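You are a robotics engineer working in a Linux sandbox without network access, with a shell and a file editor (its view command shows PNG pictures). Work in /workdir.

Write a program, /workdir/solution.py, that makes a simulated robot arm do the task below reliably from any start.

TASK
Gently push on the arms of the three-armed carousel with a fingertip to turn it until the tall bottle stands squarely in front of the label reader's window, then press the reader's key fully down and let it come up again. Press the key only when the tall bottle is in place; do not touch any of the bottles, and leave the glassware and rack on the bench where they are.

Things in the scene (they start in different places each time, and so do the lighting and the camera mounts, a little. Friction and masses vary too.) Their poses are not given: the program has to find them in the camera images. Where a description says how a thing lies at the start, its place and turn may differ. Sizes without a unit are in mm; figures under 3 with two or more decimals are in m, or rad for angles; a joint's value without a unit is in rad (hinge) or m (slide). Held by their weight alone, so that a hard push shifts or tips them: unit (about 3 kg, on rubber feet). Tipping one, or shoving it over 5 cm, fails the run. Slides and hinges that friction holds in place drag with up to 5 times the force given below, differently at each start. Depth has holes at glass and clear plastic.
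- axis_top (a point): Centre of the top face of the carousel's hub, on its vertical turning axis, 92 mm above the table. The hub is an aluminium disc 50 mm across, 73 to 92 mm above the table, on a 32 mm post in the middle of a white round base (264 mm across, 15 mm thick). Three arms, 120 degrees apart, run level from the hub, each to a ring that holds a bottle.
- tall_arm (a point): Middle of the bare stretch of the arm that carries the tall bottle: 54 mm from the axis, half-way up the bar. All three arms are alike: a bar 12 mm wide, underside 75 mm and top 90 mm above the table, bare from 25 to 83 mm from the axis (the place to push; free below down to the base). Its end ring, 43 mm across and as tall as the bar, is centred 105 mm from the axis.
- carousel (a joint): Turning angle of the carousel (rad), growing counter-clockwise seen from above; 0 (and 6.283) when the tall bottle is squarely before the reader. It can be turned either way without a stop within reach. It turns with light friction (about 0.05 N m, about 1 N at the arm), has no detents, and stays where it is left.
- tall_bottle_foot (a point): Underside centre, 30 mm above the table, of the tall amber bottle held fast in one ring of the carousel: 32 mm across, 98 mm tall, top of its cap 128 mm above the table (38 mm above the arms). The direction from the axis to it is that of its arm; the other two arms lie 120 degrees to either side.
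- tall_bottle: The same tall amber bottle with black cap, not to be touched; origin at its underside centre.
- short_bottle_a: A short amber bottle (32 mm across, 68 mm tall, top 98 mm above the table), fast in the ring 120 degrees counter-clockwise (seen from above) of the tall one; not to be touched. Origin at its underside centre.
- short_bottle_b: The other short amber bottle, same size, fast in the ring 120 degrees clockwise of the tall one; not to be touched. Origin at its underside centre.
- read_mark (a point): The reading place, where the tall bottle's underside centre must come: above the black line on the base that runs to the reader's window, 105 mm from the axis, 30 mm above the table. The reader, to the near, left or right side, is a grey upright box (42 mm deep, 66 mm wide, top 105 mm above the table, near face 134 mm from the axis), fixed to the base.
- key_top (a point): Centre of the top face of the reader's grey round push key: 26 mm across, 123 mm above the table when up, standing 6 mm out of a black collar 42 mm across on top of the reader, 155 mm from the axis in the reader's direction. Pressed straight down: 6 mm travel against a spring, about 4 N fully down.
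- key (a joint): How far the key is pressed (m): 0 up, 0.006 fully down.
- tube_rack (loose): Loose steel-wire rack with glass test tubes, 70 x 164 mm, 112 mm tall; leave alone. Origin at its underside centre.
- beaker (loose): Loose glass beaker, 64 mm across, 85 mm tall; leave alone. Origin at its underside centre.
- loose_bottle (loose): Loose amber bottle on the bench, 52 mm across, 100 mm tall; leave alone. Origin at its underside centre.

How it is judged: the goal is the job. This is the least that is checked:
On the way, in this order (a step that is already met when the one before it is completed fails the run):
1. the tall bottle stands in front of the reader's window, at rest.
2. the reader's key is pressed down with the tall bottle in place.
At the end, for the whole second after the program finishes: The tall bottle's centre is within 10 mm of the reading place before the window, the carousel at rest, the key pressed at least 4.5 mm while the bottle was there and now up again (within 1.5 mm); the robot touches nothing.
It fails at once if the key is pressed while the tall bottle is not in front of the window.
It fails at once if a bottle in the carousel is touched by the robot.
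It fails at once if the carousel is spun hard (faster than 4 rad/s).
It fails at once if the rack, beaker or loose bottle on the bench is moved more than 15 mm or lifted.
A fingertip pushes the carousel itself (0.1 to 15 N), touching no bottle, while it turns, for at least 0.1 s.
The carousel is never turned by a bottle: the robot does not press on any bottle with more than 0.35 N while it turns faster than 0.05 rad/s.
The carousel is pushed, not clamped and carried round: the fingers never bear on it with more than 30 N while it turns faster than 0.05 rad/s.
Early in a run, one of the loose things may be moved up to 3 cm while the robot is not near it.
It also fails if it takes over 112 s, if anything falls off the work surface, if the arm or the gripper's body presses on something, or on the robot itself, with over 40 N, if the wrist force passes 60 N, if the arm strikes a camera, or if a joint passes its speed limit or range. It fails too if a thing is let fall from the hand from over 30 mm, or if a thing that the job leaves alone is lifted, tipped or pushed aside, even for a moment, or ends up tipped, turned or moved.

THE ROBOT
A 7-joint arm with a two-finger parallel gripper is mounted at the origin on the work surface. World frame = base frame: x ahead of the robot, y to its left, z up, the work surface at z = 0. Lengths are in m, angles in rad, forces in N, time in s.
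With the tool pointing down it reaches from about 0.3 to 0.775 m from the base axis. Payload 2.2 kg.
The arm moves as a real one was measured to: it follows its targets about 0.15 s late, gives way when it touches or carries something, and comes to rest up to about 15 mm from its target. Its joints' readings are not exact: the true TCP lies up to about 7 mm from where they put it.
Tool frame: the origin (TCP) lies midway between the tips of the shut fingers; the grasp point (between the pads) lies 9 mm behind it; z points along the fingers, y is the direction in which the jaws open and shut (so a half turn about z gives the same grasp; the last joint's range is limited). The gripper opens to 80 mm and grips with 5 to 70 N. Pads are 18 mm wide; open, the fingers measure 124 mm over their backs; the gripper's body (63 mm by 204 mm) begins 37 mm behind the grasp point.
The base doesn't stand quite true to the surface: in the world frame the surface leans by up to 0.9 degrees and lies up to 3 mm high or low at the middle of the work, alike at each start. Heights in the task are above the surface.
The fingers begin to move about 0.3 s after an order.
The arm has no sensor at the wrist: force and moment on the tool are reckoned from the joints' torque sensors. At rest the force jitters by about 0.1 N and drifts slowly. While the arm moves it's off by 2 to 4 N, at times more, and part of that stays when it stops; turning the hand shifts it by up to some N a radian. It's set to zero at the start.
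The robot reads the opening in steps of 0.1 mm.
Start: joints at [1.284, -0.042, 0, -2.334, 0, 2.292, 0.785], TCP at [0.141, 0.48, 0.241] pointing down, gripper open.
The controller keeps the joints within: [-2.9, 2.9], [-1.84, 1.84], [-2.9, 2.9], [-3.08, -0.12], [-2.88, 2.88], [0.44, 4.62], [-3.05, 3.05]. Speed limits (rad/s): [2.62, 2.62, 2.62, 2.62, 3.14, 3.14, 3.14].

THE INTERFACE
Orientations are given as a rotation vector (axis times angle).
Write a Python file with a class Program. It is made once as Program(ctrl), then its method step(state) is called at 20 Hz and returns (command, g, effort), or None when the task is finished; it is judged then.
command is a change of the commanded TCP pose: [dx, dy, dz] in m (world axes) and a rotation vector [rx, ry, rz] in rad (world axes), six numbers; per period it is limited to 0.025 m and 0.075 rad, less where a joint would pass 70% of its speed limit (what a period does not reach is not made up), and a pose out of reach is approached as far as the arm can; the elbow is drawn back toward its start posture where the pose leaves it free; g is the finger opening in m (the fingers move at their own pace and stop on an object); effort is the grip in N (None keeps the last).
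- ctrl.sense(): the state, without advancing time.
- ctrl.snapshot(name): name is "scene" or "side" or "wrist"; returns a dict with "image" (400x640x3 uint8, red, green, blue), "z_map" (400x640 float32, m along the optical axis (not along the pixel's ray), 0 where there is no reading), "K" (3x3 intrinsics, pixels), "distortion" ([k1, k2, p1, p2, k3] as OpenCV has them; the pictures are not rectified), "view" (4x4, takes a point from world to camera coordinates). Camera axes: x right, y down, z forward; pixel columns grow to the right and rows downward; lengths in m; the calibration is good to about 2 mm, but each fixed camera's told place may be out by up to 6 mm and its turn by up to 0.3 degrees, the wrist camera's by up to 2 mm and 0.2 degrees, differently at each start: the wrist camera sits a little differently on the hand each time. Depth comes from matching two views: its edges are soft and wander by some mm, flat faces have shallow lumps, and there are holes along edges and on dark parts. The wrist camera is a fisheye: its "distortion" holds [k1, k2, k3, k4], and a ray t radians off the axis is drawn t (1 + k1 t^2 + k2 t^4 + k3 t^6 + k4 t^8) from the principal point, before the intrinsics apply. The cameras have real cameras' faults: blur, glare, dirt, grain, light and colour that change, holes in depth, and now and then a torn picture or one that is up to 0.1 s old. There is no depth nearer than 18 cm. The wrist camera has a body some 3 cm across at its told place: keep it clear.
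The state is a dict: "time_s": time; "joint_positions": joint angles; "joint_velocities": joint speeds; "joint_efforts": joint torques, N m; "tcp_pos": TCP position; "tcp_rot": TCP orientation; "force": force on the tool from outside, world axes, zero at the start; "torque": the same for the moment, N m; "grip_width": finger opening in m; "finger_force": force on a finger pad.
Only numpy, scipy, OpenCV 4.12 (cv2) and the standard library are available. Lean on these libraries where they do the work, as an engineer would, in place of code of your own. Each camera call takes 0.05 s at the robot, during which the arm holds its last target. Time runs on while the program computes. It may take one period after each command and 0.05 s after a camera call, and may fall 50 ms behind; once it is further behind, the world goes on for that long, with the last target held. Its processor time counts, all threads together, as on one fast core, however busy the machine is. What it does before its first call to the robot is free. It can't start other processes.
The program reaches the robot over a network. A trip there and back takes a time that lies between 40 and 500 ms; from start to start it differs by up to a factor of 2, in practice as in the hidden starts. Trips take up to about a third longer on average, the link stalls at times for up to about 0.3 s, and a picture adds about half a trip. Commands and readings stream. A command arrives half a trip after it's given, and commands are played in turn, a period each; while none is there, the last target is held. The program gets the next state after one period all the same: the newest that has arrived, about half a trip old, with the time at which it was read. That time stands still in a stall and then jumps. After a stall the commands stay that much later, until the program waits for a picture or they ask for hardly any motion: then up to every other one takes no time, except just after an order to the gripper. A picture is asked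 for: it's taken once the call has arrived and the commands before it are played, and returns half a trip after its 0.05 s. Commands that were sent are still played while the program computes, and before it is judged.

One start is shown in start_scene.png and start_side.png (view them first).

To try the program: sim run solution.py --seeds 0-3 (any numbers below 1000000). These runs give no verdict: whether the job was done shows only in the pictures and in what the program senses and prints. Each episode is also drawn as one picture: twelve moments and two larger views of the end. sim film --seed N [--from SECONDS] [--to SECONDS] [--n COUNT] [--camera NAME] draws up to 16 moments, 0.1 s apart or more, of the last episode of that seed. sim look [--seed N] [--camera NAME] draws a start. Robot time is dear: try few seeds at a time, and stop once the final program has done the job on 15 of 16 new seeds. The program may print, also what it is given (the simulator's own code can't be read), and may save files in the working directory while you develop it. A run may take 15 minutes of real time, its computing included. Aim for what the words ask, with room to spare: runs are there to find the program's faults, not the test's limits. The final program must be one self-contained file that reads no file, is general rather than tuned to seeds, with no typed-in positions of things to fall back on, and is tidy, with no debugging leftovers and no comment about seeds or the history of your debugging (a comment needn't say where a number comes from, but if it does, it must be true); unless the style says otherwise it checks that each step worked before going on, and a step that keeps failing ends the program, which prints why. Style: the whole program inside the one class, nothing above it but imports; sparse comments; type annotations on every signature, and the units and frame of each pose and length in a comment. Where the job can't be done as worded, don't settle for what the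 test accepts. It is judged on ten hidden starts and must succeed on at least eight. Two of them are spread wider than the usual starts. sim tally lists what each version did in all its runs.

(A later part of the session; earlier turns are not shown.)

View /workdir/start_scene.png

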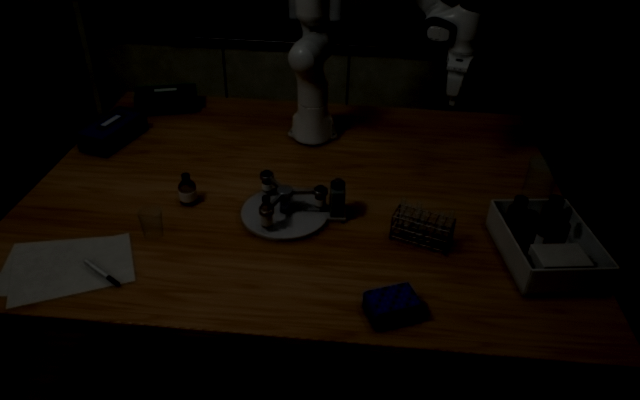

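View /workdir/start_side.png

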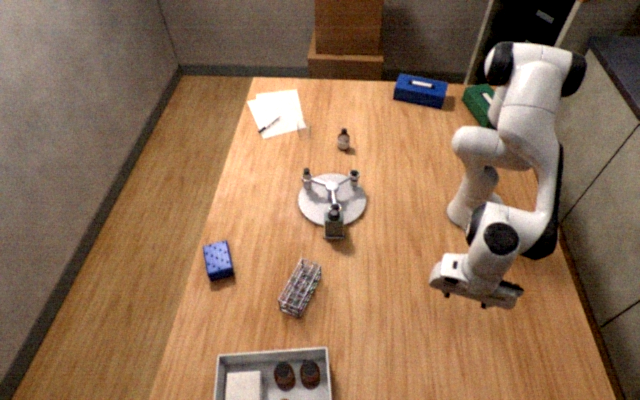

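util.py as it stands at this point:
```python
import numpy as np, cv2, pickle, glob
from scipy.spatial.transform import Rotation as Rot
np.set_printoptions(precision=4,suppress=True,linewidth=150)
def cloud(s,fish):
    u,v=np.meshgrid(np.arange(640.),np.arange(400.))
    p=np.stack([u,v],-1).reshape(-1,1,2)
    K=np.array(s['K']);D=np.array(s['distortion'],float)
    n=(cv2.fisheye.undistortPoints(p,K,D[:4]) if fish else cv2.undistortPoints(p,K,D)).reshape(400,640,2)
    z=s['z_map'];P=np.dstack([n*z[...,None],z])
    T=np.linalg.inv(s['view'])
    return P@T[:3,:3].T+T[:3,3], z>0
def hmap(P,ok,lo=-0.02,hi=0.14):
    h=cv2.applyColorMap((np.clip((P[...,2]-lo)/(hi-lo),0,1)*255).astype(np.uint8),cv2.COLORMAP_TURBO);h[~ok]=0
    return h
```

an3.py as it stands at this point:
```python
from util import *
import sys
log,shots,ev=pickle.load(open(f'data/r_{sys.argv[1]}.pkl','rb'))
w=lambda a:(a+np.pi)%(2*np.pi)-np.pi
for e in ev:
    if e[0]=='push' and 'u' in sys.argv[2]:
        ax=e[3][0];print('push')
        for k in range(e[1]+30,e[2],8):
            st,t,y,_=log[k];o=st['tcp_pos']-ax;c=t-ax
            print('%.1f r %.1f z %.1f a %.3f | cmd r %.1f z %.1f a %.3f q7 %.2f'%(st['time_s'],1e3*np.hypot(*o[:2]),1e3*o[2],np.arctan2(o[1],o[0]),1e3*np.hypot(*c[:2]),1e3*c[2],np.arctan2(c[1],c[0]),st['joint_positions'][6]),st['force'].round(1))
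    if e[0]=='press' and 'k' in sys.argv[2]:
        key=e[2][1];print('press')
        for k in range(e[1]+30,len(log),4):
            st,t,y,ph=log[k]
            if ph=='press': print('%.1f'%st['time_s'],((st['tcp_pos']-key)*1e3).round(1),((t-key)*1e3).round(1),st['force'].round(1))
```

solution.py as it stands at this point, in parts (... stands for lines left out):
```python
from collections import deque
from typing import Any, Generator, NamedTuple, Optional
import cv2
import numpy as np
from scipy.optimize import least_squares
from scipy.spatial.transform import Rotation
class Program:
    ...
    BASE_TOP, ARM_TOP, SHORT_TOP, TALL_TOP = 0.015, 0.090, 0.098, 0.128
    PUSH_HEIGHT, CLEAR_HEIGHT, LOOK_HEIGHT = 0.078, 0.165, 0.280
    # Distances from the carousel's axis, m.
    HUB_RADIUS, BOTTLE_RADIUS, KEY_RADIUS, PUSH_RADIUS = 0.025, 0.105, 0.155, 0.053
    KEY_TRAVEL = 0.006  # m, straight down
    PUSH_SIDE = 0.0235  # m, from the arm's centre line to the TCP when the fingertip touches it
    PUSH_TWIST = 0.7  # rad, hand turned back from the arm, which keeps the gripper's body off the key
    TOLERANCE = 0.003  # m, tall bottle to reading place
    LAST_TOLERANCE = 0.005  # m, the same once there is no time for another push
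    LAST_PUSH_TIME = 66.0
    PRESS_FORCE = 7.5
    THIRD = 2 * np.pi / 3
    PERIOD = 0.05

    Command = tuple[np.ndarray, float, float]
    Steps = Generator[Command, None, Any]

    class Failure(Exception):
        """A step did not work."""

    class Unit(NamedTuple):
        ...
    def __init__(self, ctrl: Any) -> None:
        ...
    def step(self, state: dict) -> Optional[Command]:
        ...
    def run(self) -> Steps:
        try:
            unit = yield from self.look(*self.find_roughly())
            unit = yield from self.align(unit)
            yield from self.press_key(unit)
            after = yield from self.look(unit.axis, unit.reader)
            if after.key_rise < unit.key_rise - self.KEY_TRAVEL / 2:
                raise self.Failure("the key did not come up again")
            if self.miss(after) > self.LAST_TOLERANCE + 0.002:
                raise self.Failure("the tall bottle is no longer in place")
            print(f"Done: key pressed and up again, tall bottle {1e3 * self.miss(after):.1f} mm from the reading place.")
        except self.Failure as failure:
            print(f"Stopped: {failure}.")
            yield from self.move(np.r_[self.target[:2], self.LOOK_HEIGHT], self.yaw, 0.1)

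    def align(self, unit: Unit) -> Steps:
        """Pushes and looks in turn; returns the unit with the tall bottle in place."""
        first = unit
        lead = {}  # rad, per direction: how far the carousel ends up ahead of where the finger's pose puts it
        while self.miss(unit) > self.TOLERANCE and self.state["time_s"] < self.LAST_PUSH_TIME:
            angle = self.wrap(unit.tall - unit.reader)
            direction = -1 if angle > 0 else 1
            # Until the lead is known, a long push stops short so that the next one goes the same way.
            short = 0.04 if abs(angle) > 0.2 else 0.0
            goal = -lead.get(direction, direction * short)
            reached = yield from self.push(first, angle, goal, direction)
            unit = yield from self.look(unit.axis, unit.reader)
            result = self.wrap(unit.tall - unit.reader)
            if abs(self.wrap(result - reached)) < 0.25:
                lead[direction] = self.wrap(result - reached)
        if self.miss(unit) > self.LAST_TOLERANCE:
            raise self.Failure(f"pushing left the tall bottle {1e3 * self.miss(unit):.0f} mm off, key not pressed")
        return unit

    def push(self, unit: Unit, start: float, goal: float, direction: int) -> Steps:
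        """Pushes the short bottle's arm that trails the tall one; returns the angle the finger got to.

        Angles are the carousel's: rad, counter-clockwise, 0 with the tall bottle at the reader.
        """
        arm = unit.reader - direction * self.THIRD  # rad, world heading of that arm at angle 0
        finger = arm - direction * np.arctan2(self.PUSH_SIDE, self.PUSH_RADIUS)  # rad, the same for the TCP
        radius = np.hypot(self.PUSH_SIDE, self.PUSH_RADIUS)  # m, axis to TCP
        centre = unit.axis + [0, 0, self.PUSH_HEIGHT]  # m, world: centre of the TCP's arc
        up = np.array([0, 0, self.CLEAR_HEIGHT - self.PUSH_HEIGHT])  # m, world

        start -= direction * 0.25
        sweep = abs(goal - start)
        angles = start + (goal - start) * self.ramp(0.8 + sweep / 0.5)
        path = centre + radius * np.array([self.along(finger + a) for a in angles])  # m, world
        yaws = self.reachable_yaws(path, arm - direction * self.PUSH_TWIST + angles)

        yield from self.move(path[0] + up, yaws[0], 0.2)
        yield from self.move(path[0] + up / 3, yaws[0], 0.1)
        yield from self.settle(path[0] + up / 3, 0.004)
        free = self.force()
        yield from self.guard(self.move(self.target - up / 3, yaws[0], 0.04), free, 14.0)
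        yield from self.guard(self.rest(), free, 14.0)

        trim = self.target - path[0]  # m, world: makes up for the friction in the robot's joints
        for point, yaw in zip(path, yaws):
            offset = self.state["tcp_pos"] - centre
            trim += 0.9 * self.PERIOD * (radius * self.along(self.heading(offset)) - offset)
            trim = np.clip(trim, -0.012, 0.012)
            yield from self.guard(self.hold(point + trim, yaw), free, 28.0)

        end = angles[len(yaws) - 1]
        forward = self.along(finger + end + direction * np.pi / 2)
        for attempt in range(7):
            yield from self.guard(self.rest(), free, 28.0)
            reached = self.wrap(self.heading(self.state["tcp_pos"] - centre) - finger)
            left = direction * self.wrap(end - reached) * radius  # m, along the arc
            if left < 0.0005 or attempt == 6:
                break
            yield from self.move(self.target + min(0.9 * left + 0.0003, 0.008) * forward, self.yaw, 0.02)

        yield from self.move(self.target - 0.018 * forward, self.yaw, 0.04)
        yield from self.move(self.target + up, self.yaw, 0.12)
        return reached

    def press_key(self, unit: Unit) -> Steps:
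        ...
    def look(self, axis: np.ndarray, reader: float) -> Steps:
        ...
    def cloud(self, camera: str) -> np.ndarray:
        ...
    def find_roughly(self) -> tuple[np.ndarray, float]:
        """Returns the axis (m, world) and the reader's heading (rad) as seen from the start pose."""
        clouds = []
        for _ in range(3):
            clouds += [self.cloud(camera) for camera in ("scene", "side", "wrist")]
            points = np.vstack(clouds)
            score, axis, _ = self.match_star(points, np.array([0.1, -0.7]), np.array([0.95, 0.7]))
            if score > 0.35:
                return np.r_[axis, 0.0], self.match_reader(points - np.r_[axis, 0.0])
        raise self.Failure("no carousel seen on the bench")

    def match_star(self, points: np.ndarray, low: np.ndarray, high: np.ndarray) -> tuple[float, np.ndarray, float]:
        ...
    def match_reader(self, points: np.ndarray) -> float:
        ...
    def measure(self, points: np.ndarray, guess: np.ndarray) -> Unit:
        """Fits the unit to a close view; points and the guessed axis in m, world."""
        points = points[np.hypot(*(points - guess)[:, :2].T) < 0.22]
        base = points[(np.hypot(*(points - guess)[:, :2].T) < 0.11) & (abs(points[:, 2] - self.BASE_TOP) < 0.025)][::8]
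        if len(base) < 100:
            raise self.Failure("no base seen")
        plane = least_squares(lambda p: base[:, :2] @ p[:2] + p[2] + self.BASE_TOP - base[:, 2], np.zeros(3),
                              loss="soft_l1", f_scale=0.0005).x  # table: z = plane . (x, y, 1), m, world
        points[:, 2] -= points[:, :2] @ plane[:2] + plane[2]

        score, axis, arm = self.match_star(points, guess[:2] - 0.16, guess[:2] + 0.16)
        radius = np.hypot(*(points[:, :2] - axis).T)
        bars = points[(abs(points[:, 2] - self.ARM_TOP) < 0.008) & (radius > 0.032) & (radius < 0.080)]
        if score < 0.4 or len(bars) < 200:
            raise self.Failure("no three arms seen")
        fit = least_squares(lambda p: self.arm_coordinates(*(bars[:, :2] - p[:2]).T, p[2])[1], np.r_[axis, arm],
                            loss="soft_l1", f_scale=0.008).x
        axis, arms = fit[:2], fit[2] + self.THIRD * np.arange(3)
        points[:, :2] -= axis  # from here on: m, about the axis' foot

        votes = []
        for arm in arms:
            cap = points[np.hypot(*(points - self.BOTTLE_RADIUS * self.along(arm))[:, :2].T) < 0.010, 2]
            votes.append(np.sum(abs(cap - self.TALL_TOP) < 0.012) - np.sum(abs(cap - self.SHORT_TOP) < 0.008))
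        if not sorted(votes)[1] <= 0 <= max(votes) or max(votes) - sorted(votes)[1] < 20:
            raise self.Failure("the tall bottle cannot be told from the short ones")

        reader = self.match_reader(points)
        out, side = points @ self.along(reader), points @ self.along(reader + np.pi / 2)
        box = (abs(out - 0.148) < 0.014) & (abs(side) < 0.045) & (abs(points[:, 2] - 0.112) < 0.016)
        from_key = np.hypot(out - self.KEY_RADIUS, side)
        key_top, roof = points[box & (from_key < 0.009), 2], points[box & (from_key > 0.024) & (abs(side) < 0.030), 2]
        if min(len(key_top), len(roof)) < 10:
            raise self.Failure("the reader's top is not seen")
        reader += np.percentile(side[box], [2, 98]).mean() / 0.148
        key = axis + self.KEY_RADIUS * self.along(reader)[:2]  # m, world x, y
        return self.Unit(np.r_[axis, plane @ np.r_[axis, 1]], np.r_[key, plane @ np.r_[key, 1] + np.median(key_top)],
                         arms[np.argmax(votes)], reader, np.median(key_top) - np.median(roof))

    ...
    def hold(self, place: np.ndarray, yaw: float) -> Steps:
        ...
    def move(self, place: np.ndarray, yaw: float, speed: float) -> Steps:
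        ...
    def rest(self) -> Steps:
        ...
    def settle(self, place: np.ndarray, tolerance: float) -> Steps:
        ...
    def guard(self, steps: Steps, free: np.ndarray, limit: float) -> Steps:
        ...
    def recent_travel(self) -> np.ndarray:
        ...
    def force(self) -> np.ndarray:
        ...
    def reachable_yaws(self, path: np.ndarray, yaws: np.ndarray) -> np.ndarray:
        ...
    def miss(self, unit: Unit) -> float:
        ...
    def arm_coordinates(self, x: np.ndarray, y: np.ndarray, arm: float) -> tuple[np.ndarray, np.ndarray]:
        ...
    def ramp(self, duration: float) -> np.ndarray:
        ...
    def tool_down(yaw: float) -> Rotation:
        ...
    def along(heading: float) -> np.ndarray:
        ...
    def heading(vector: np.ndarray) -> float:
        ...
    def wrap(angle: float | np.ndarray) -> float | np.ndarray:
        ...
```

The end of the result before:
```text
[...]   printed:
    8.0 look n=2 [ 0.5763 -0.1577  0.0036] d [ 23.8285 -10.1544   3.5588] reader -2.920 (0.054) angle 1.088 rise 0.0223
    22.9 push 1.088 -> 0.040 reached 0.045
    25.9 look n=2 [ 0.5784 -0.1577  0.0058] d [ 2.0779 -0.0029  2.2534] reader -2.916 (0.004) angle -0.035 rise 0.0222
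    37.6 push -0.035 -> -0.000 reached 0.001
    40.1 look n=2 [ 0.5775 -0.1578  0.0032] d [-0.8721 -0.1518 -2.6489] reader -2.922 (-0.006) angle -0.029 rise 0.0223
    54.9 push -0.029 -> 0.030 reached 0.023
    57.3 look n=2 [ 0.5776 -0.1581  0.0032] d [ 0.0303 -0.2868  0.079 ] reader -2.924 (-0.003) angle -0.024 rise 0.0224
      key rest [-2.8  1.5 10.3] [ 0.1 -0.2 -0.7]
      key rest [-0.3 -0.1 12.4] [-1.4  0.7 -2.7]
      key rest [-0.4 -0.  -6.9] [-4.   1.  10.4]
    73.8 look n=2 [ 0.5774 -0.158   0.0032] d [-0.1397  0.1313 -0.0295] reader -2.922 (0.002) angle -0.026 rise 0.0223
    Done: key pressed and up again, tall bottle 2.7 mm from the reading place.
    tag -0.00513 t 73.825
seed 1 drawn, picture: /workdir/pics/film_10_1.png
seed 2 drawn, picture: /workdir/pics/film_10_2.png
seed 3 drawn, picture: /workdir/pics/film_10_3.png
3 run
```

```bash
cd /workdir; cat > an5.py <<'E'
from util import *
import sys
rows=[]
for tag in sys.argv[1:]:
    log,shots,ev=pickle.load(open(f'data/r_{tag}.pkl','rb'));ph=[e[1] for e in ev if e[0]=='photo'];row=[]
    key=[e for e in ev if e[0]=='press'][0][2][1]
    for s in ph[-2:]:
        S=4;im=cv2.resize(s['image'][...,::-1],None,fx=S,fy=S,interpolation=cv2.INTER_CUBIC);im=(255*(im/im.max())**.55).astype(np.uint8)
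        a=np.linspace(0,6.283,40);Q=key+np.c_[.021*np.cos(a),.021*np.sin(a),0*a-.010];c=Q@s['view'][:3,:3].T+s['view'][:3,3]
        for u in cv2.fisheye.distortPoints((c[:,:2]/c[:,2:])[:,None],np.array(s['K']),np.array(s['distortion']))[:,0]: cv2.circle(im,tuple(((u+.5)*S).astype(int)),2,(0,0,255),-1)
        row.append(im[880:1600,1050:2000])
    rows.append(np.hstack(row))
cv2.imwrite('pics/a.png',cv2.resize(np.vstack(rows),None,fx=.8,fy=.8))
E
python3 an5.py -0.04187 -0.00573 -0.00513; python3 an3.py -0.00573 k | tail -45
```

View /workdir/pics/a.png

```text
48.8 [ 1.4  0.7 40.6] [ 0.  0. 12.] [-1.1  2.3  0.2]
49.1 [-2.1 -2.3 31.7] [ 0.  0. 12.] [-1.8  1.3  0.5]
49.3 [-3.6 -2.6 16. ] [ 0.  0. 12.] [-0.9  1.9  1.1]
49.4 [-2.9 -2.4  9.5] [ 0.  0. 12.] [-0.8  0.4 -1. ]
49.6 [-2.5 -2.3  9.6] [ 0.  0. 12.] [-1.7  0.5  0.2]
50.8 [-2.4 -2.4  9.5] [ 2.1  2.  14. ] [-1.2  2.2  0.8]
51.0 [-2.4 -2.5  9.5] [ 2.5  2.4 14.4] [-1.4  2.5  0.8]
51.2 [-2.4 -2.5  9.5] [ 2.5  2.4 14.4] [-1.5  2.6  0.8]
51.4 [-2.4 -2.4  9.5] [ 2.5  2.4 14.4] [-1.3  2.   0.6]
51.6 [-0.6 -0.3 11.6] [ 2.5  2.4 14.4] [-2.8  2.  -0.4]
51.8 [-0.2 -0.1 11.9] [ 2.5  2.4 14.4] [-4.   0.9 -0.8]
52.9 [-0.2 -0.2 11.9] [ 2.5  2.4 13.3] [-2.   1.5 -0.3]
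53.1 [-0.2 -0.2 11.9] [ 2.5  2.4 11.9] [-2.3  1.6 -0.3]
53.3 [-0.2 -0.2 11.9] [ 2.5  2.4 10.5] [-2.3  1.4 -0.4]
53.5 [-0.2 -0.2 11.9] [2.5 2.4 9.1] [-2.3  1.6 -0.6]
53.7 [-0.2 -0.2 11.9] [2.6 2.4 7.7] [-2.6  2.3 -0.5]
53.9 [-0.2 -0.2 11.9] [2.6 2.5 6.3] [-2.5  2.  -0.4]
54.1 [-0.3 -0.2 11.7] [2.6 2.5 4.9] [-2.6  1.8 -0.1]
54.3 [-0.8 -0.4 10.1] [2.7 2.5 3.5] [-2.3  1.5  0.7]
54.5 [-1.2 -0.5  8.6] [2.8 2.6 2.1] [-1.5  1.  -0.1]
54.7 [-1.3 -0.5  7.5] [2.9 2.6 0.7] [-2.2  0.7  0.2]
54.8 [-1.3 -0.5  6.7] [ 3.   2.7 -0.7] [-3.4  1.4  1.2]
55.1 [-1.2 -0.5  4.8] [ 3.1  2.7 -2.1] [-2.8  0.7  1.2]
55.3 [-1.2 -0.4  3.3] [ 3.3  2.7 -3.5] [-3.1  2.6  1.6]
55.5 [-1.1 -0.4  2.2] [ 3.4  2.8 -4.9] [-3.   1.4  2. ]
55.7 [-1.1 -0.4  2. ] [ 3.5  2.8 -6.3] [-2.4  1.7  1.6]
55.8 [-1.1 -0.4  1.5] [ 3.6  2.9 -7.7] [-2.3  1.3  3.2]
56.0 [-1.1 -0.4  0. ] [ 3.7  2.9 -9.1] [-3.5  0.9  2.5]
56.2 [-1.1 -0.4 -1. ] [  3.8   2.9 -10.5] [-2.1  2.1  3.4]
56.4 [-1.1 -0.4 -1.9] [  3.9   3.  -11.9] [-3.6  2.   2.5]
56.7 [-1.1 -0.4 -3.1] [  4.    3.  -13.3] [-2.2  1.3  3.7]
56.9 [-1.1 -0.4 -3.9] [  4.2   3.  -14.7] [-3.7 -0.1  4.6]
57.1 [-1.1 -0.4 -3.9] [  4.3   3.1 -16.1] [-3.3  0.1  5.5]
57.3 [-1.1 -0.4 -4. ] [  4.4   3.1 -17.5] [-3.6 -0.6  6.4]
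57.5 [-1.1 -0.4 -4.1] [  4.4   3.2 -18.5] [-4.1 -0.2  8. ]
57.7 [-1.1 -0.4 -4.1] [  4.4   3.2 -18.5] [-4.8 -0.5  9.1]
57.9 [-1.1 -0.4 -4.2] [  4.4   3.2 -18.5] [-5.  -0.1 10.6]
58.0 [-1.1 -0.4 -4.3] [  4.4   3.2 -18.5] [-6.3 -0.4 11.8]
58.3 [-1.1 -0.4 -4.3] [  4.4   3.2 -18.5] [-6.7 -0.5 13.2]
59.4 [-1.1 -0.4 -4.3] [  4.2   3.  -14.2] [-6.5 -0.  13.2]
59.6 [-1.1 -0.4 -4.3] [ 3.5  2.8 -3.6] [-6.4 -0.2 13.2]
59.7 [-1.1 -0.4 -4.3] [2.9 2.5 7.9] [-6.3 -0.2 13.2]
60.0 [-1.1 -0.4 -4.3] [ 2.5  2.4 14.1] [-6.3 -0.1 13.2]
60.2 [-0.9 -0.3 -4. ] [ 1.5  1.4 27.1] [-7.8 -0.5  8.5]
60.4 [-0.5 -0.2 -2.9] [ 0.  0. 47.] [-6.2 -0.5  3. ]
```

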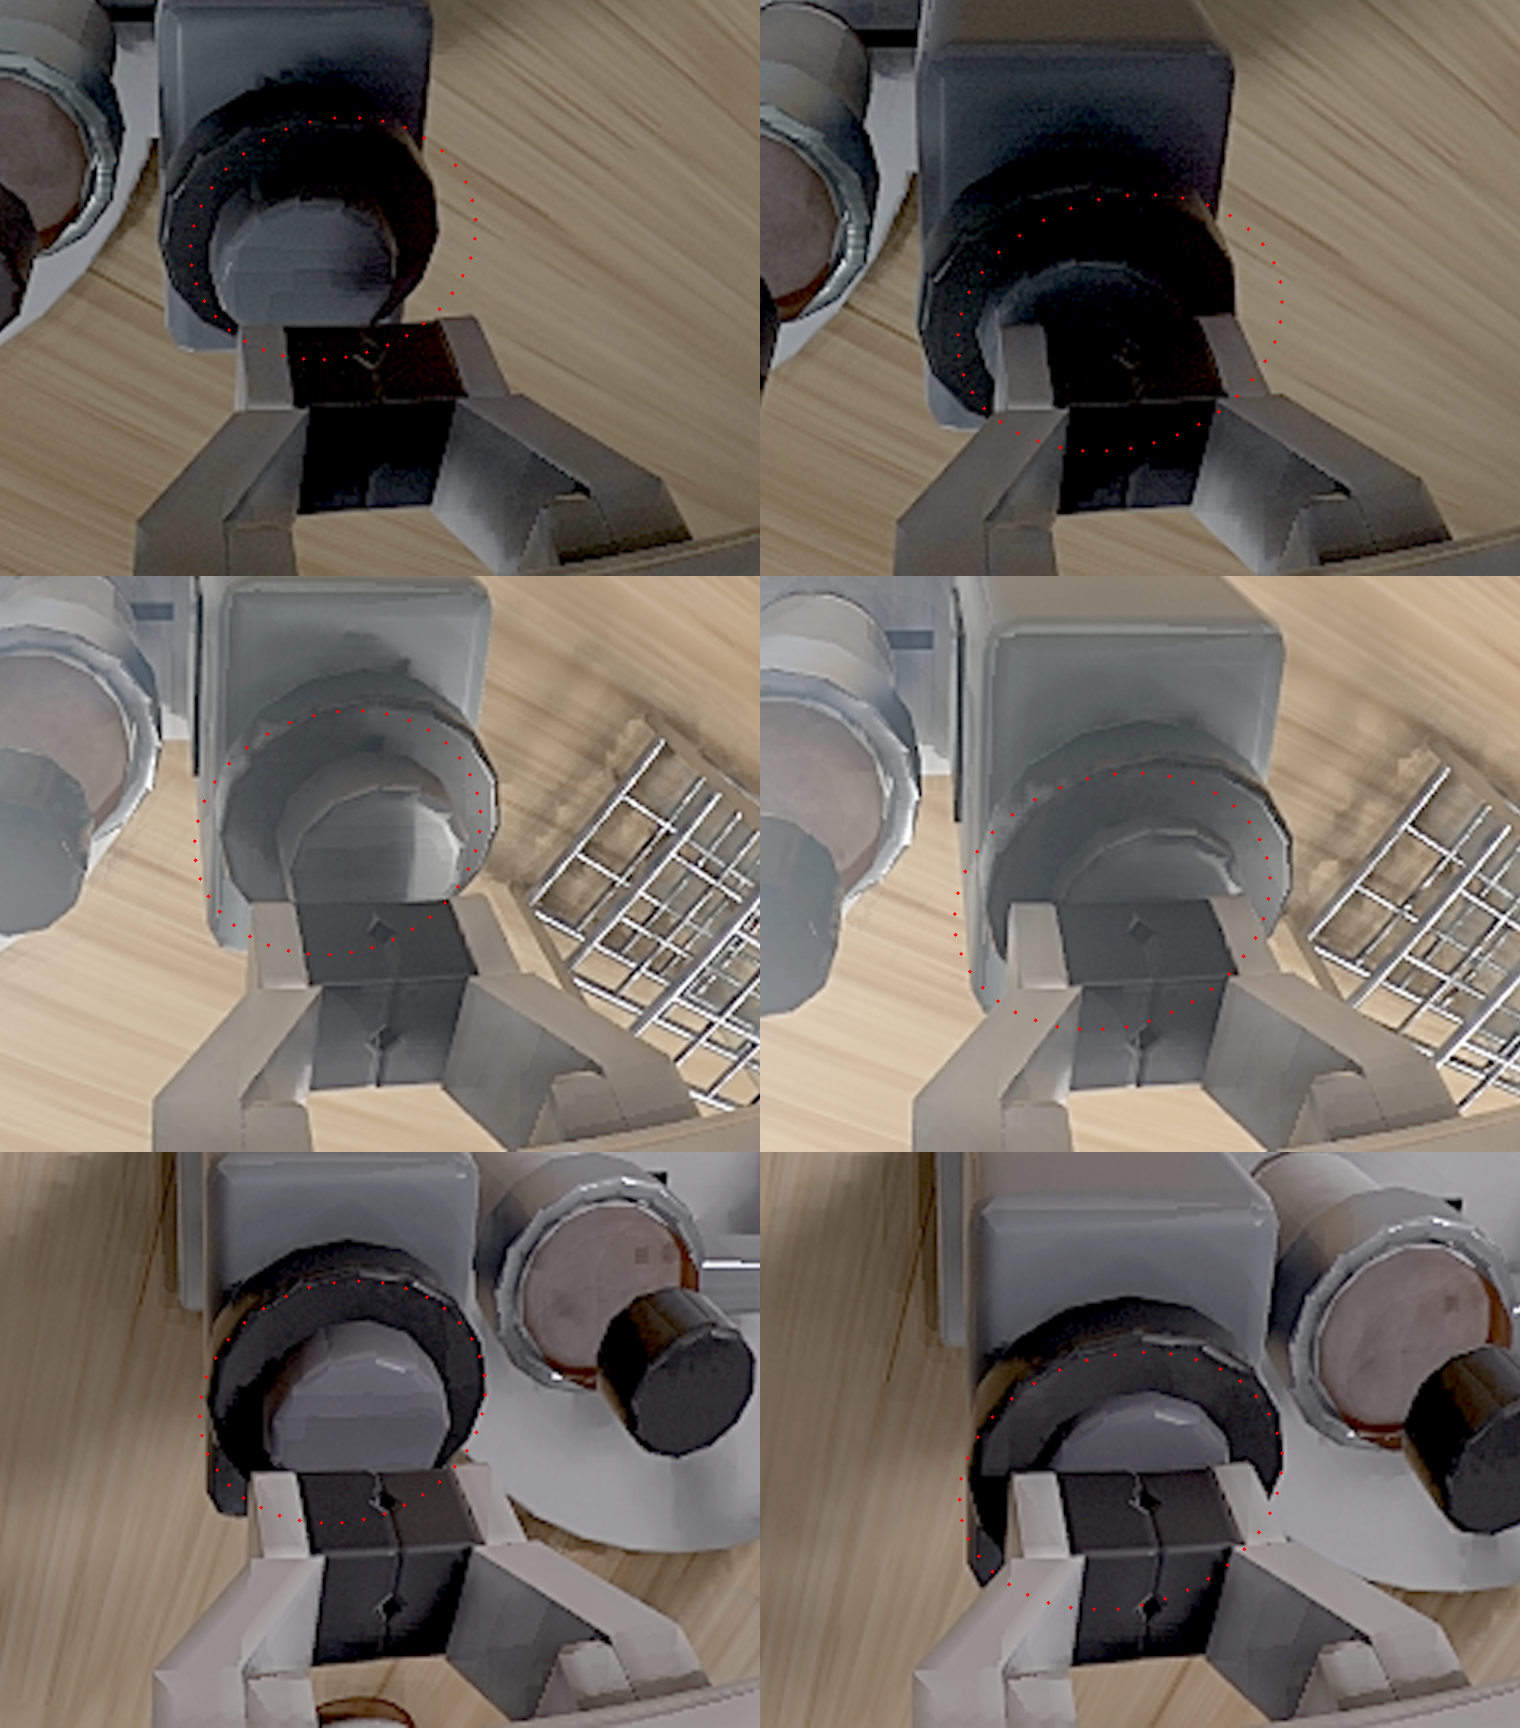

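```bash
cd /workdir; python3 - <<'E'
s=open('solution.py').read()
def rep(a,b):
    global s
    assert s.count(a)==1,a
    s=s.replace(a,b)
rep("""a long push stops short so that the next one goes the same way.
            short = 0.04 if abs(angle) > 0.2 else 0.0
            goal = -lead.get(direction, direction * short)
""","""a push stops short so that the next one goes the same way.
            goal = -lead.get(direction, direction * min(0.15, abs(angle) / 3))
""")
rep("""            if abs(self.wrap(result - reached)) < 0.25:
                lead[direction] = self.wrap(result - reached)
""","""            if abs(result) < 0.5 and abs(result - reached) < 0.25:
                lead[direction] = result - reached
                if abs(result - angle) < 0.012:  # the finger never got to the arm
                    lead[direction] -= direction * 0.025
""")
rep("start -= direction * 0.25","start -= direction * 0.4  # room to come down behind the arm")
rep("unit.key_rise - self.KEY_TRAVEL / 2","unit.key_rise - 0.0015")
rep("    LAST_PUSH_TIME = 66.0\n    PRESS_FORCE = 7.5\n    THIRD = 2 * np.pi / 3\n    PERIOD = 0.05\n","    LAST_PUSH_TIME = 66.0  # s\n    PRESS_FORCE = 7.5  # N\n    THIRD = 2 * np.pi / 3  # rad\n    PERIOD = 0.05  # s\n")
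open('solution.py','w').write(s)
E
(cat solution.py devtail.py; echo PHOTO=0) > dev.py; mkdir -p old; mv data/r_* old/; sim run dev.py --seeds 10-15 | grep -v drawn
cat > an6.py <<'E'
# clearances from logged poses against the seen unit (mm)
from util import *
w=lambda a:(a+np.pi)%(2*np.pi)-np.pi
al=lambda a:np.array([np.cos(a),np.sin(a),0])
C=np.array([al(a) for a in np.linspace(0,6.283,24)])
def cyl(c,parts): return np.vstack([c+r*f*C+[0,0,z] for r,z in parts for f in(1,.5,0)])
def dist(P,st,h,zc):
    L=Rot.from_rotvec(st['tcp_rot']).inv().apply(P-st['tcp_pos'])-[0,0,zc]
    return np.linalg.norm(np.maximum(abs(L)-h,0),axis=1).min()*1e3
def hand(P,st): return min(dist(P,st,[.009,.015,.009],-.009),dist(P,st,[.0105,.022,.005],-.023),dist(P,st,[.0105,.027,.009],-.037)),dist(P,st,[.0315,.102,.04],-.086)
for f in sorted(glob.glob('data/r_*')):
    log,shots,ev=pickle.load(open(f,'rb'));looks=[e for e in ev if e[0]=='look'];B=[];K=[];R=[];Z=[];W=[]
    for e in ev:
        if e[0]=='push':
            ax,key,_,rd=e[3][:4];a,d=e[4],e[6];prev=None
            for st,*_ in log[e[1]:e[2]+25]:
                o=st['tcp_pos']-ax
                if o[2]<.09:
                    fa=w(np.arctan2(o[1],o[0])-rd+d*2.0944+d*.417)
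                    if d*w(fa-a)>0:a=fa
                    R.append(np.hypot(*o[:2]));Z.append(o[2])
                    if prev and st['time_s']>prev[0]+.02: W.append(abs(w(fa-prev[1]))/(st['time_s']-prev[0]))
                    prev=(st['time_s'],fa)
                P=np.vstack([cyl(ax+.105*al(rd+a),[(.016,.09),(.016,.11),(.011,.128)])]+[cyl(ax+.105*al(rd+a+k*2.0944),[(.016,.08),(.011,.098)]) for k in(1,2)])
                B.append(hand(P,st));K.append(min(hand(cyl(key,[(.013,0),(.021,-.01)]),st)))
        if e[0]=='press':
            ax,key,t=e[2][:3];PB=min(min(hand(cyl(ax+.105*al(t),[(.016,.11),(.011,.128)]),l[0])) for l in log[e[1]:])
    Q=np.array([l[0]['joint_positions'] for l in log])
    print(f[7:-4],'a0 %.2f'%w(looks[0][2][2]-looks[0][2][3]),'finger/body-bottle',np.min(B,0).round(0),'key %.0f press-bottle %.0f r %.0f..%.0f zmin %.0f w %.1f q7 %.2f..%.2f q4min %.2f'%(min(K),PB,1e3*min(R),1e3*max(R),1e3*min(Z),max(W),Q[:,6].min(),Q[:,6].max(),Q[:,3].min()),'shift',((looks[-1][2][0]-looks[1][2][0])*1e3).round(1))
E
python3 an6.py
```

```text
seed 10: ran (61.47 s, 0.18 s of it while the program computed)
  peaks (forces smoothed over 0.04 s; joint_speed as a share of its limit): {'wrist_N': 15.21, 'joint_speed': 0.42}
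  printed:
    6.6 look n=2 [ 0.5639 -0.1315  0.0007] d [ 11.3847 -28.9916   0.7265] reader 2.044 (0.065) angle -3.081 rise 0.0224
    23.8 push -3.081 -> -0.150 reached -0.114
    26.9 look n=2 [ 0.5635 -0.1327  0.0002] d [-0.4345 -1.2485 -0.5125] reader 2.038 (-0.006) angle -0.177 rise 0.0225
    41.0 push -0.177 -> 0.063 reached 0.063
    44.4 look n=2 [ 0.5634 -0.1326  0.0001] d [-0.026  0.092 -0.094] reader 2.039 (0.001) angle -0.000 rise 0.0224
      key rest [-2.3  0.1 10.4] [-0.2 -0.8 -0.5]
      key rest [-0.1 -0.3 11.9] [0.1 2.4 0.5]
      key rest [-0.5 -0.3 -2.4] [-6.9  1.9 14.7]
    58.4 look n=2 [ 0.5635 -0.1324  0.0002] d [0.0288 0.22   0.0786] reader 2.042 (0.002) angle -0.002 rise 0.0225
    Done: key pressed and up again, tall bottle 0.2 mm from the reading place.
    tag -0.02875 t 58.35
seed 11: ran (53.33 s, 0.21 s of it while the program computed)
  peaks (forces smoothed over 0.04 s; joint_speed as a share of its limit): {'wrist_N': 8.76, 'joint_speed': 0.46}
  printed:
    5.4 look n=2 [ 0.5936  0.0158 -0.0005] d [-3.8681 23.2525 -0.5024] reader 1.303 (-0.027) angle 1.348 rise 0.0224
    21.1 push 1.348 -> 0.150 reached 0.142
    23.6 look n=2 [ 0.5934  0.016  -0.0001] d [-0.2455  0.2253  0.4063] reader 1.301 (-0.002) angle 0.211 rise 0.0225
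    35.8 push 0.211 -> -0.069 reached -0.067
    38.1 look n=2 [ 0.5932  0.016  -0.0001] d [-0.1443  0.0137 -0.0187] reader 1.299 (-0.002) angle -0.007 rise 0.0225
      key rest [-3.3 -0.3 10. ] [-1.7  1.9  2.5]
      key rest [ 0.1 -0.4 13.2] [-1.7  0.6  0. ]
      key rest [-1.3 -0.8 -3.3] [-4.  -0.2 11.4]
    50.6 look n=2 [ 0.5933  0.0157 -0.0001] d [ 0.0929 -0.2427  0.0573] reader 1.300 (0.001) angle -0.009 rise 0.0224
    Done: key pressed and up again, tall bottle 0.9 mm from the reading place.
    tag -0.01023 t 50.6167
seed 12: ran (57.04 s, 0.22 s of it while the program computed)
  peaks (forces smoothed over 0.04 s; joint_speed as a share of its limit): {'wrist_N': 12.28, 'joint_speed': 0.4}
  printed:
    5.6 look n=2 [0.4851 0.1842 0.0024] d [-7.4465  6.7117  2.3583] reader 2.316 (-0.020) angle 2.374 rise 0.0228
    20.9 push 2.374 -> 0.150 reached 0.141
    24.0 look n=2 [0.4849 0.184  0.0025] d [-0.1039 -0.1913  0.0974] reader 2.315 (-0.001) angle 0.192 rise 0.0224
    36.2 push 0.192 -> -0.051 reached -0.057
    39.6 look n=2 [0.4849 0.1838 0.0025] d [-0.0147 -0.1791  0.0009] reader 2.313 (-0.002) angle 0.017 rise 0.0224
      key rest [-2.  -1.1 10.2] [-2.3  1.4  2.5]
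      key rest [ 0.4 -0.2 11.8] [-1.8  0.3 -1.3]
      key rest [ 0.  -0.3 -7.4] [-5.5  0.6 12.5]
    53.9 look n=2 [0.4849 0.1839 0.0025] d [-0.0119  0.1073  0.0374] reader 2.315 (0.001) angle 0.018 rise 0.0223
    Done: key pressed and up again, tall bottle 1.9 mm from the reading place.
    tag 0.00791 t 53.875
seed 13: ran (53.34 s, 0.22 s of it while the program computed)
  peaks (forces smoothed over 0.04 s; joint_speed as a share of its limit): {'wrist_N': 10.88, 'joint_speed': 0.41}
  printed:
    5.4 look n=2 [0.565  0.0373 0.0026] d [ -2.5369 -30.2175   2.6148] reader 2.472 (0.048) angle 0.994 rise 0.0226
    19.8 push 0.994 -> 0.150 reached 0.150
    23.3 look n=2 [0.5651 0.0358 0.0021] d [ 0.0922 -1.465  -0.5076] reader 2.472 (0.000) angle 0.205 rise 0.0224
    34.6 push 0.205 -> -0.056 reached -0.052
    37.7 look n=2 [0.5649 0.0359 0.0021] d [-0.1108  0.112  -0.0376] reader 2.471 (-0.001) angle 0.021 rise 0.0224
      key rest [-2.4 -0.8 10.6] [2.2 1.2 0.9]
      key rest [-0.  -0.3 12.1] [1.2 0.9 0.2]
      key rest [-0.2 -0.3 -4.8] [-0.1 -0.8 12.4]
    50.5 look n=2 [0.5647 0.0359 0.0022] d [-0.2556  0.0185  0.0899] reader 2.470 (-0.001) angle 0.019 rise 0.0222
    Done: key pressed and up again, tall bottle 2.0 mm from the reading place.
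    tag -0.02885 t 50.5417
seed 14: ran (62.79 s, 0.17 s of it while the program computed)
  peaks (forces smoothed over 0.04 s; joint_speed as a share of its limit): {'wrist_N': 12.13, 'joint_speed': 0.47}
  printed:
    7.3 look n=2 [ 0.5685 -0.098   0.0015] d [ 26.0321 -10.5256   1.4591] reader -2.044 (-0.049) angle -2.424 rise 0.0222
    27.9 push -2.424 -> -0.150 reached -0.147
    30.5 look n=2 [ 0.5694 -0.0979  0.001 ] d [ 0.8407  0.145  -0.4132] reader -2.041 (0.002) angle -0.114 rise 0.0221
    42.6 push -0.114 -> -0.033 reached -0.039
    45.1 look n=2 [ 0.5697 -0.0976  0.0011] d [0.3207 0.238  0.0538] reader -2.041 (-0.000) angle -0.026 rise 0.0222
      key rest [-3.7 -0.4  9.8] [ 1.6  1.4 -0.6]
      key rest [-0.2  0.4 12.1] [-0.7 -0.  -0.9]
      key rest [-0.6  0.4 -7.5] [-3.9  2.6 11.4]
    59.8 look n=2 [ 0.5694 -0.0977  0.001 ] d [-0.2533 -0.0085 -0.0775] reader -2.044 (-0.003) angle -0.024 rise 0.0222
    Done: key pressed and up again, tall bottle 2.5 mm from the reading place.
    tag -0.01982 t 59.775
seed 15: ran (75.66 s, 0.17 s of it while the program computed)
  peaks (forces smoothed over 0.04 s; joint_speed as a share of its limit): {'wrist_N': 10.46, 'joint_speed': 0.41}
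  printed:
    5.6 look n=2 [0.6695 0.0015 0.0025] d [32.029   9.0009  2.5414] reader 1.632 (-0.002) angle -2.784 rise 0.0227
    23.8 push -2.784 -> -0.150 reached -0.151
    27.0 look n=2 [ 0.6698 -0.0017  0.0023] d [ 0.2578 -3.1757 -0.2424] reader 1.623 (-0.008) angle -0.160 rise 0.0224
    40.4 push -0.160 -> 0.009 reached 0.007
    43.4 look n=2 [ 0.6701 -0.0017  0.0022] d [ 0.2848 -0.0594 -0.064 ] reader 1.625 (0.002) angle -0.041 rise 0.0225
    57.1 push -0.041 -> 0.048 reached 0.057
    60.1 look n=2 [ 0.6698 -0.0017  0.0022] d [-0.2757  0.0223 -0.0138] reader 1.621 (-0.004) angle 0.009 rise 0.0226
      key rest [-2.3 -1.7  9.7] [-3.8 -1.4  2.5]
      key rest [-0.7 -0.1 11.4] [-5.  -2.7  1.5]
      key rest [-1.4 -0.3 -3.6] [-6.7 -3.1 13.8]
    72.9 look n=2 [ 0.6699 -0.0019  0.0024] d [ 0.0719 -0.1774  0.2028] reader 1.623 (0.002) angle 0.006 rise 0.0225
    Done: key pressed and up again, tall bottle 0.6 mm from the reading place.
    tag -0.03817 t 72.8667
6 run
-0.01023 a0 1.35 finger/body-bottle [15. 18.] key 63 press-bottle 20 r 54..64 zmin 73 w 0.8 q7 -1.92..1.29 q4min -2.53 shift [-0.1 -0.2  0. ]
-0.01982 a0 -2.42 finger/body-bottle [13. 19.] key 16 press-bottle 21 r 54..65 zmin 73 w 0.8 q7 -2.31..1.87 q4min -2.62 shift [ 0.1  0.2 -0. ]
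-0.02875 a0 -3.08 finger/body-bottle [18. 19.] key 17 press-bottle 20 r 54..67 zmin 71 w 1.0 q7 -1.91..1.66 q4min -2.70 shift [ 0.   0.3 -0. ]
-0.02885 a0 0.99 finger/body-bottle [15. 20.] key 91 press-bottle 18 r 52..64 zmin 73 w 0.8 q7 -0.09..1.80 q4min -2.56 shift [-0.4  0.1  0.1]
-0.03817 a0 -2.78 finger/body-bottle [18. 17.] key 11 press-bottle 19 r 53..69 zmin 69 w 0.8 q7 -2.29..2.03 q4min -2.52 shift [ 0.1 -0.2  0.1]
0.00791 a0 2.37 finger/body-bottle [15. 18.] key 16 press-bottle 18 r 50..63 zmin 73 w 0.9 q7 -0.37..2.23 q4min -2.53 shift [-0.  -0.1  0. ]
```

```bash
cd /workdir; python3 an3.py -0.03817 u | awk '$5<112' | cut -c1-75 | head -70
cat > an7.py <<'E'
from util import *
src=open('solution.py').read()
src=src.replace("            if score > 0.35:","            print(' coarse %.2f next %.2f'%(score,self.match_star(points[np.hypot(*(points[:,:2]-axis).T)>.19],np.array([0.1, -0.7]), np.array([0.95, 0.7]))[0]))\n            if score > 0.35:")
src=src.replace("        if min(len(key_top)","        self.dbg.append((score,len(bars),max(votes),-sorted(votes)[1],len(key_top),len(roof)))\n        if min(len(key_top)")
exec(src)
class C:
    def __init__(s,st,sh): s.st=st;s.sh=list(sh)
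    def sense(s): return s.st
    def snapshot(s,n): return s.sh.pop(0)[1]
for f in sorted(glob.glob('data/r_*')+glob.glob('old/r_*')):
    log,shots,ev=pickle.load(open(f,'rb'));p=Program(C(log[0][0],shots));p.dbg=[];print(f,end='');ax,_=p.find_roughly()
    while p.ctrl.sh:
        try: p.measure(p.cloud('wrist'),ax)
        except p.Failure as e: print(e)
    m=0
    for e in ev:
        if e[0]=='push':
            F=np.array([l[0]['force'] for l in log[e[1]:e[2]] if l[0]['tcp_pos'][2]<.112]);m=max(m,np.linalg.norm(F-F[10],axis=1).max())
    print('   mins',np.min(p.dbg,0).round(2),'dF %.0f'%m)
E
python3 an7.py
```

```text
push
9.7 r 58.7 z 103.0 a 2.318 | cmd r 58.0 z 107.0 a 2.219 q7 1.98 [-3.2 -3.7 
10.1 r 58.3 z 103.4 a 2.277 | cmd r 58.0 z 107.0 a 2.219 q7 1.98 [-2.1 -2.9
10.5 r 59.1 z 103.0 a 2.262 | cmd r 58.0 z 107.0 a 2.219 q7 1.98 [-2.  -3.6
10.9 r 59.0 z 102.7 a 2.258 | cmd r 57.0 z 111.1 a 2.177 q7 1.99 [-2.2 -3.9
11.3 r 58.9 z 102.5 a 2.255 | cmd r 57.0 z 111.1 a 2.177 q7 2.00 [-2.8 -4.7
11.6 r 57.2 z 107.1 a 2.190 | cmd r 57.0 z 111.1 a 2.177 q7 2.01 [-2.3 -4.2
12.1 r 57.2 z 106.8 a 2.193 | cmd r 57.0 z 98.1 a 2.177 q7 2.01 [-1.9 -4.3 
12.5 r 57.3 z 106.6 a 2.195 | cmd r 57.0 z 82.1 a 2.177 q7 2.02 [-1.8 -3.9 
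12.9 r 58.5 z 98.7 a 2.228 | cmd r 57.0 z 82.1 a 2.177 q7 2.02 [-1.3 -4.5  
13.3 r 58.8 z 80.8 a 2.238 | cmd r 57.0 z 82.1 a 2.177 q7 2.02 [-0.8 -5.2  
13.7 r 58.6 z 80.9 a 2.235 | cmd r 56.8 z 81.4 a 2.186 q7 2.02 [-1.9 -4.5  
14.1 r 58.6 z 80.8 a 2.235 | cmd r 56.5 z 80.4 a 2.243 q7 2.03 [-2.1 -4.5  
14.5 r 58.2 z 80.7 a 2.241 | cmd r 56.0 z 79.4 a 2.351 q7 2.03 [-0.9 -3.6  
14.9 r 56.9 z 80.2 a 2.267 | cmd r 55.9 z 78.5 a 2.504 q7 2.01 [-2.9 -4.1  
15.3 r 55.1 z 76.8 a 2.358 | cmd r 56.2 z 78.3 a 2.695 q7 1.91 [-0.1 -2.9  
15.7 r 53.2 z 73.2 a 2.482 | cmd r 57.2 z 79.5 a 2.913 q7 1.78 [ 0.7 -1.7  
16.1 r 53.8 z 73.1 a 2.615 | cmd r 58.1 z 81.3 a -3.135 q7 1.60 [ 1.9  0.9 
16.5 r 53.6 z 74.1 a 2.886 | cmd r 58.6 z 83.0 a -2.885 q7 1.34 [ 0.5 -0.4 
16.9 r 54.8 z 76.2 a 3.140 | cmd r 58.6 z 83.9 a -2.624 q7 1.08 [ 0.8 -0.2 
17.3 r 56.0 z 77.8 a -2.903 | cmd r 58.2 z 84.3 a -2.361 q7 0.83 [-1.5  1.5
17.7 r 60.0 z 80.3 a -2.652 | cmd r 56.7 z 83.9 a -2.093 q7 0.52 [ 0.9  1.5
18.1 r 61.4 z 83.3 a -2.427 | cmd r 54.6 z 82.3 a -1.825 q7 0.25 [-2.1  1.2
18.5 r 60.0 z 83.1 a -2.123 | cmd r 53.1 z 80.4 a -1.576 q7 -0.04 [-4.5 -0.
18.9 r 58.8 z 82.9 a -1.874 | cmd r 52.4 z 78.6 a -1.365 q7 -0.26 [-4.7 -2.
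19.3 r 56.5 z 82.0 a -1.610 | cmd r 52.6 z 77.0 a -1.202 q7 -0.50 [-5.3 -1.
19.7 r 55.3 z 80.9 a -1.422 | cmd r 53.3 z 75.8 a -1.093 q7 -0.67 [-2.9 -1.
20.1 r 54.3 z 79.5 a -1.246 | cmd r 54.5 z 75.0 a -1.038 q7 -0.83 [-3.6 -1.
20.5 r 54.1 z 78.3 a -1.139 | cmd r 55.3 z 74.8 a -1.030 q7 -0.93 [-2.9 -2.
20.9 r 55.0 z 77.2 a -1.094 | cmd r 55.3 z 74.8 a -1.030 q7 -0.99 [-6.  -1.
21.3 r 55.6 z 76.4 a -1.087 | cmd r 55.3 z 74.8 a -1.022 q7 -1.02 [-4.1 -1.
21.6 r 55.7 z 76.1 a -1.083 | cmd r 55.4 z 74.8 a -0.972 q7 -1.03 [-4.  -1.
22.1 r 55.6 z 76.1 a -1.071 | cmd r 55.4 z 74.8 a -0.972 q7 -1.04 [-5.  -1.
22.5 r 55.1 z 75.9 a -1.031 | cmd r 55.4 z 74.8 a -0.980 q7 -1.05 [-3.8 -0.
22.9 r 55.2 z 75.7 a -1.030 | cmd r 57.1 z 74.8 a -1.284 q7 -1.05 [-4.7 -0.
23.3 r 55.8 z 75.4 a -1.038 | cmd r 57.3 z 113.7 a -1.291 q7 -1.06 [-3.4  0
23.7 r 60.3 z 69.1 a -1.204 | cmd r 57.3 z 161.8 a -1.291 q7 -1.08 [-1.2  0
push
31.9 r 58.3 z 103.5 a -1.476 | cmd r 58.0 z 107.0 a -1.439 q7 -0.80 [-2.3  
32.2 r 57.5 z 103.0 a -1.472 | cmd r 58.0 z 106.7 a -1.439 q7 -0.80 [-0.2  
32.7 r 57.5 z 102.8 a -1.468 | cmd r 58.0 z 88.0 a -1.439 q7 -0.79 [-0.9  0
33.0 r 57.3 z 102.5 a -1.468 | cmd r 58.0 z 78.0 a -1.439 q7 -0.78 [-0.5  2
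33.5 r 57.2 z 81.1 a -1.493 | cmd r 58.0 z 78.0 a -1.439 q7 -0.78 [-0.7  1.
33.9 r 57.3 z 76.8 a -1.486 | cmd r 58.0 z 78.1 a -1.436 q7 -0.77 [-2.9 -1.
34.3 r 57.3 z 76.7 a -1.486 | cmd r 58.3 z 78.5 a -1.353 q7 -0.77 [-3.1 -1.
34.6 r 57.2 z 76.7 a -1.484 | cmd r 58.5 z 79.0 a -1.193 q7 -0.77 [-2.7 -0.
35.1 r 56.0 z 79.4 a -1.421 | cmd r 58.9 z 79.1 a -1.022 q7 -0.80 [-2.1  0.
35.5 r 55.8 z 79.9 a -1.242 | cmd r 59.6 z 78.4 a -0.909 q7 -0.93 [-1.9  0.
35.9 r 56.7 z 79.0 a -1.014 | cmd r 60.0 z 78.0 a -0.889 q7 -1.10 [-4.7 -0.
36.2 r 57.6 z 78.9 a -0.971 | cmd r 60.0 z 78.0 a -0.889 q7 -1.18 [-5.5 -0.
36.7 r 58.0 z 78.6 a -0.934 | cmd r 60.0 z 78.0 a -0.880 q7 -1.23 [-5.7 -0.
37.1 r 58.1 z 78.7 a -0.933 | cmd r 60.0 z 78.0 a -0.830 q7 -1.23 [-5.9 -0.
37.5 r 58.2 z 78.7 a -0.932 | cmd r 60.0 z 78.0 a -0.830 q7 -1.23 [-5.3  0.
37.9 r 58.6 z 78.2 a -0.887 | cmd r 60.0 z 78.0 a -0.830 q7 -1.23 [-4.5 -2.
38.3 r 58.6 z 78.2 a -0.887 | cmd r 60.1 z 78.0 a -0.811 q7 -1.23 [-4.  -2.
38.7 r 58.8 z 78.2 a -0.886 | cmd r 60.1 z 78.0 a -0.811 q7 -1.23 [-5.8 -1.
39.1 r 58.9 z 78.1 a -0.874 | cmd r 60.1 z 78.0 a -0.811 q7 -1.23 [-4.2 -0.
39.4 r 59.0 z 78.0 a -0.873 | cmd r 61.2 z 78.0 a -1.073 q7 -1.23 [-4.3 -0.
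39.9 r 59.8 z 77.9 a -0.887 | cmd r 61.7 z 108.1 a -1.107 q7 -1.24 [-2.8  1
40.3 r 65.3 z 73.6 a -1.043 | cmd r 61.7 z 164.1 a -1.107 q7 -1.25 [-1.6  1
push
47.7 r 58.0 z 105.5 a -1.395 | cmd r 58.0 z 107.0 a -1.321 q7 -0.92 [-0.2  
48.2 r 57.5 z 103.2 a -1.355 | cmd r 58.0 z 107.0 a -1.321 q7 -0.91 [-0.9  
48.6 r 57.2 z 102.9 a -1.351 | cmd r 58.8 z 111.0 a -1.289 q7 -0.91 [-1.7 -
49.0 r 57.2 z 102.8 a -1.349 | cmd r 58.8 z 111.0 a -1.289 q7 -0.90 [-2.1  
49.4 r 58.4 z 107.2 a -1.293 | cmd r 58.8 z 111.0 a -1.289 q7 -0.89 [-0.5 -
49.8 r 58.3 z 107.0 a -1.294 | cmd r 58.8 z 101.0 a -1.289 q7 -0.89 [-1.4 -
50.2 r 58.3 z 106.8 a -1.295 | cmd r 58.8 z 82.3 a -1.289 q7 -0.89 [-1.7 -0
50.5 r 57.6 z 99.0 a -1.330 | cmd r 58.8 z 82.0 a -1.289 q7 -0.88 [-1.1  0.
51.0 r 57.5 z 80.9 a -1.339 | cmd r 58.8 z 82.0 a -1.289 q7 -0.88 [-1.6 -1.
data/r_-0.01023.pkl coarse 0.64 next 0.36
   mins [   0.95 1407.    281.    215.    127.    500.  ] dF 9
data/r_-0.01982.pkl coarse 0.64 next 0.39
   mins [   0.95 1428.    262.     95.    244.    504.  ] dF 6
data/r_-0.02875.pkl coarse 0.78 next 0.39
   mins [   0.95 1471.    216.    193.    179.    500.  ] dF 10
data/r_-0.02885.pkl coarse 0.65 next 0.40
   mins [   0.95 1484.    290.    154.    222.    487.  ] dF 10
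data/r_-0.03817.pkl coarse 0.63 next 0.35
   mins [   0.95 1481.    268.    254.    140.    550.  ] dF 7
data/r_0.00791.pkl coarse 0.75 next 0.35
   mins [   0.95 1416.    245.    192.    184.    462.  ] dF 11
old/r_-0.00513.pkl coarse 0.70 next 0.40
   mins [   0.95 1469.    211.    153.    246.    498.  ] dF 6
old/r_-0.00573.pkl coarse 0.60 next 0.31
   mins [   0.95 1492.    265.    139.    241.    531.  ] dF 6
old/r_-0.02338.pkl coarse 0.70 next 0.39
   mins [   0.97 1439.    300.    249.    231.    530.  ] dF 16
old/r_-0.04187.pkl coarse 0.79 next 0.38
   mins [   0.95 1425.    234.    176.    121.    427.  ] dF 14
```

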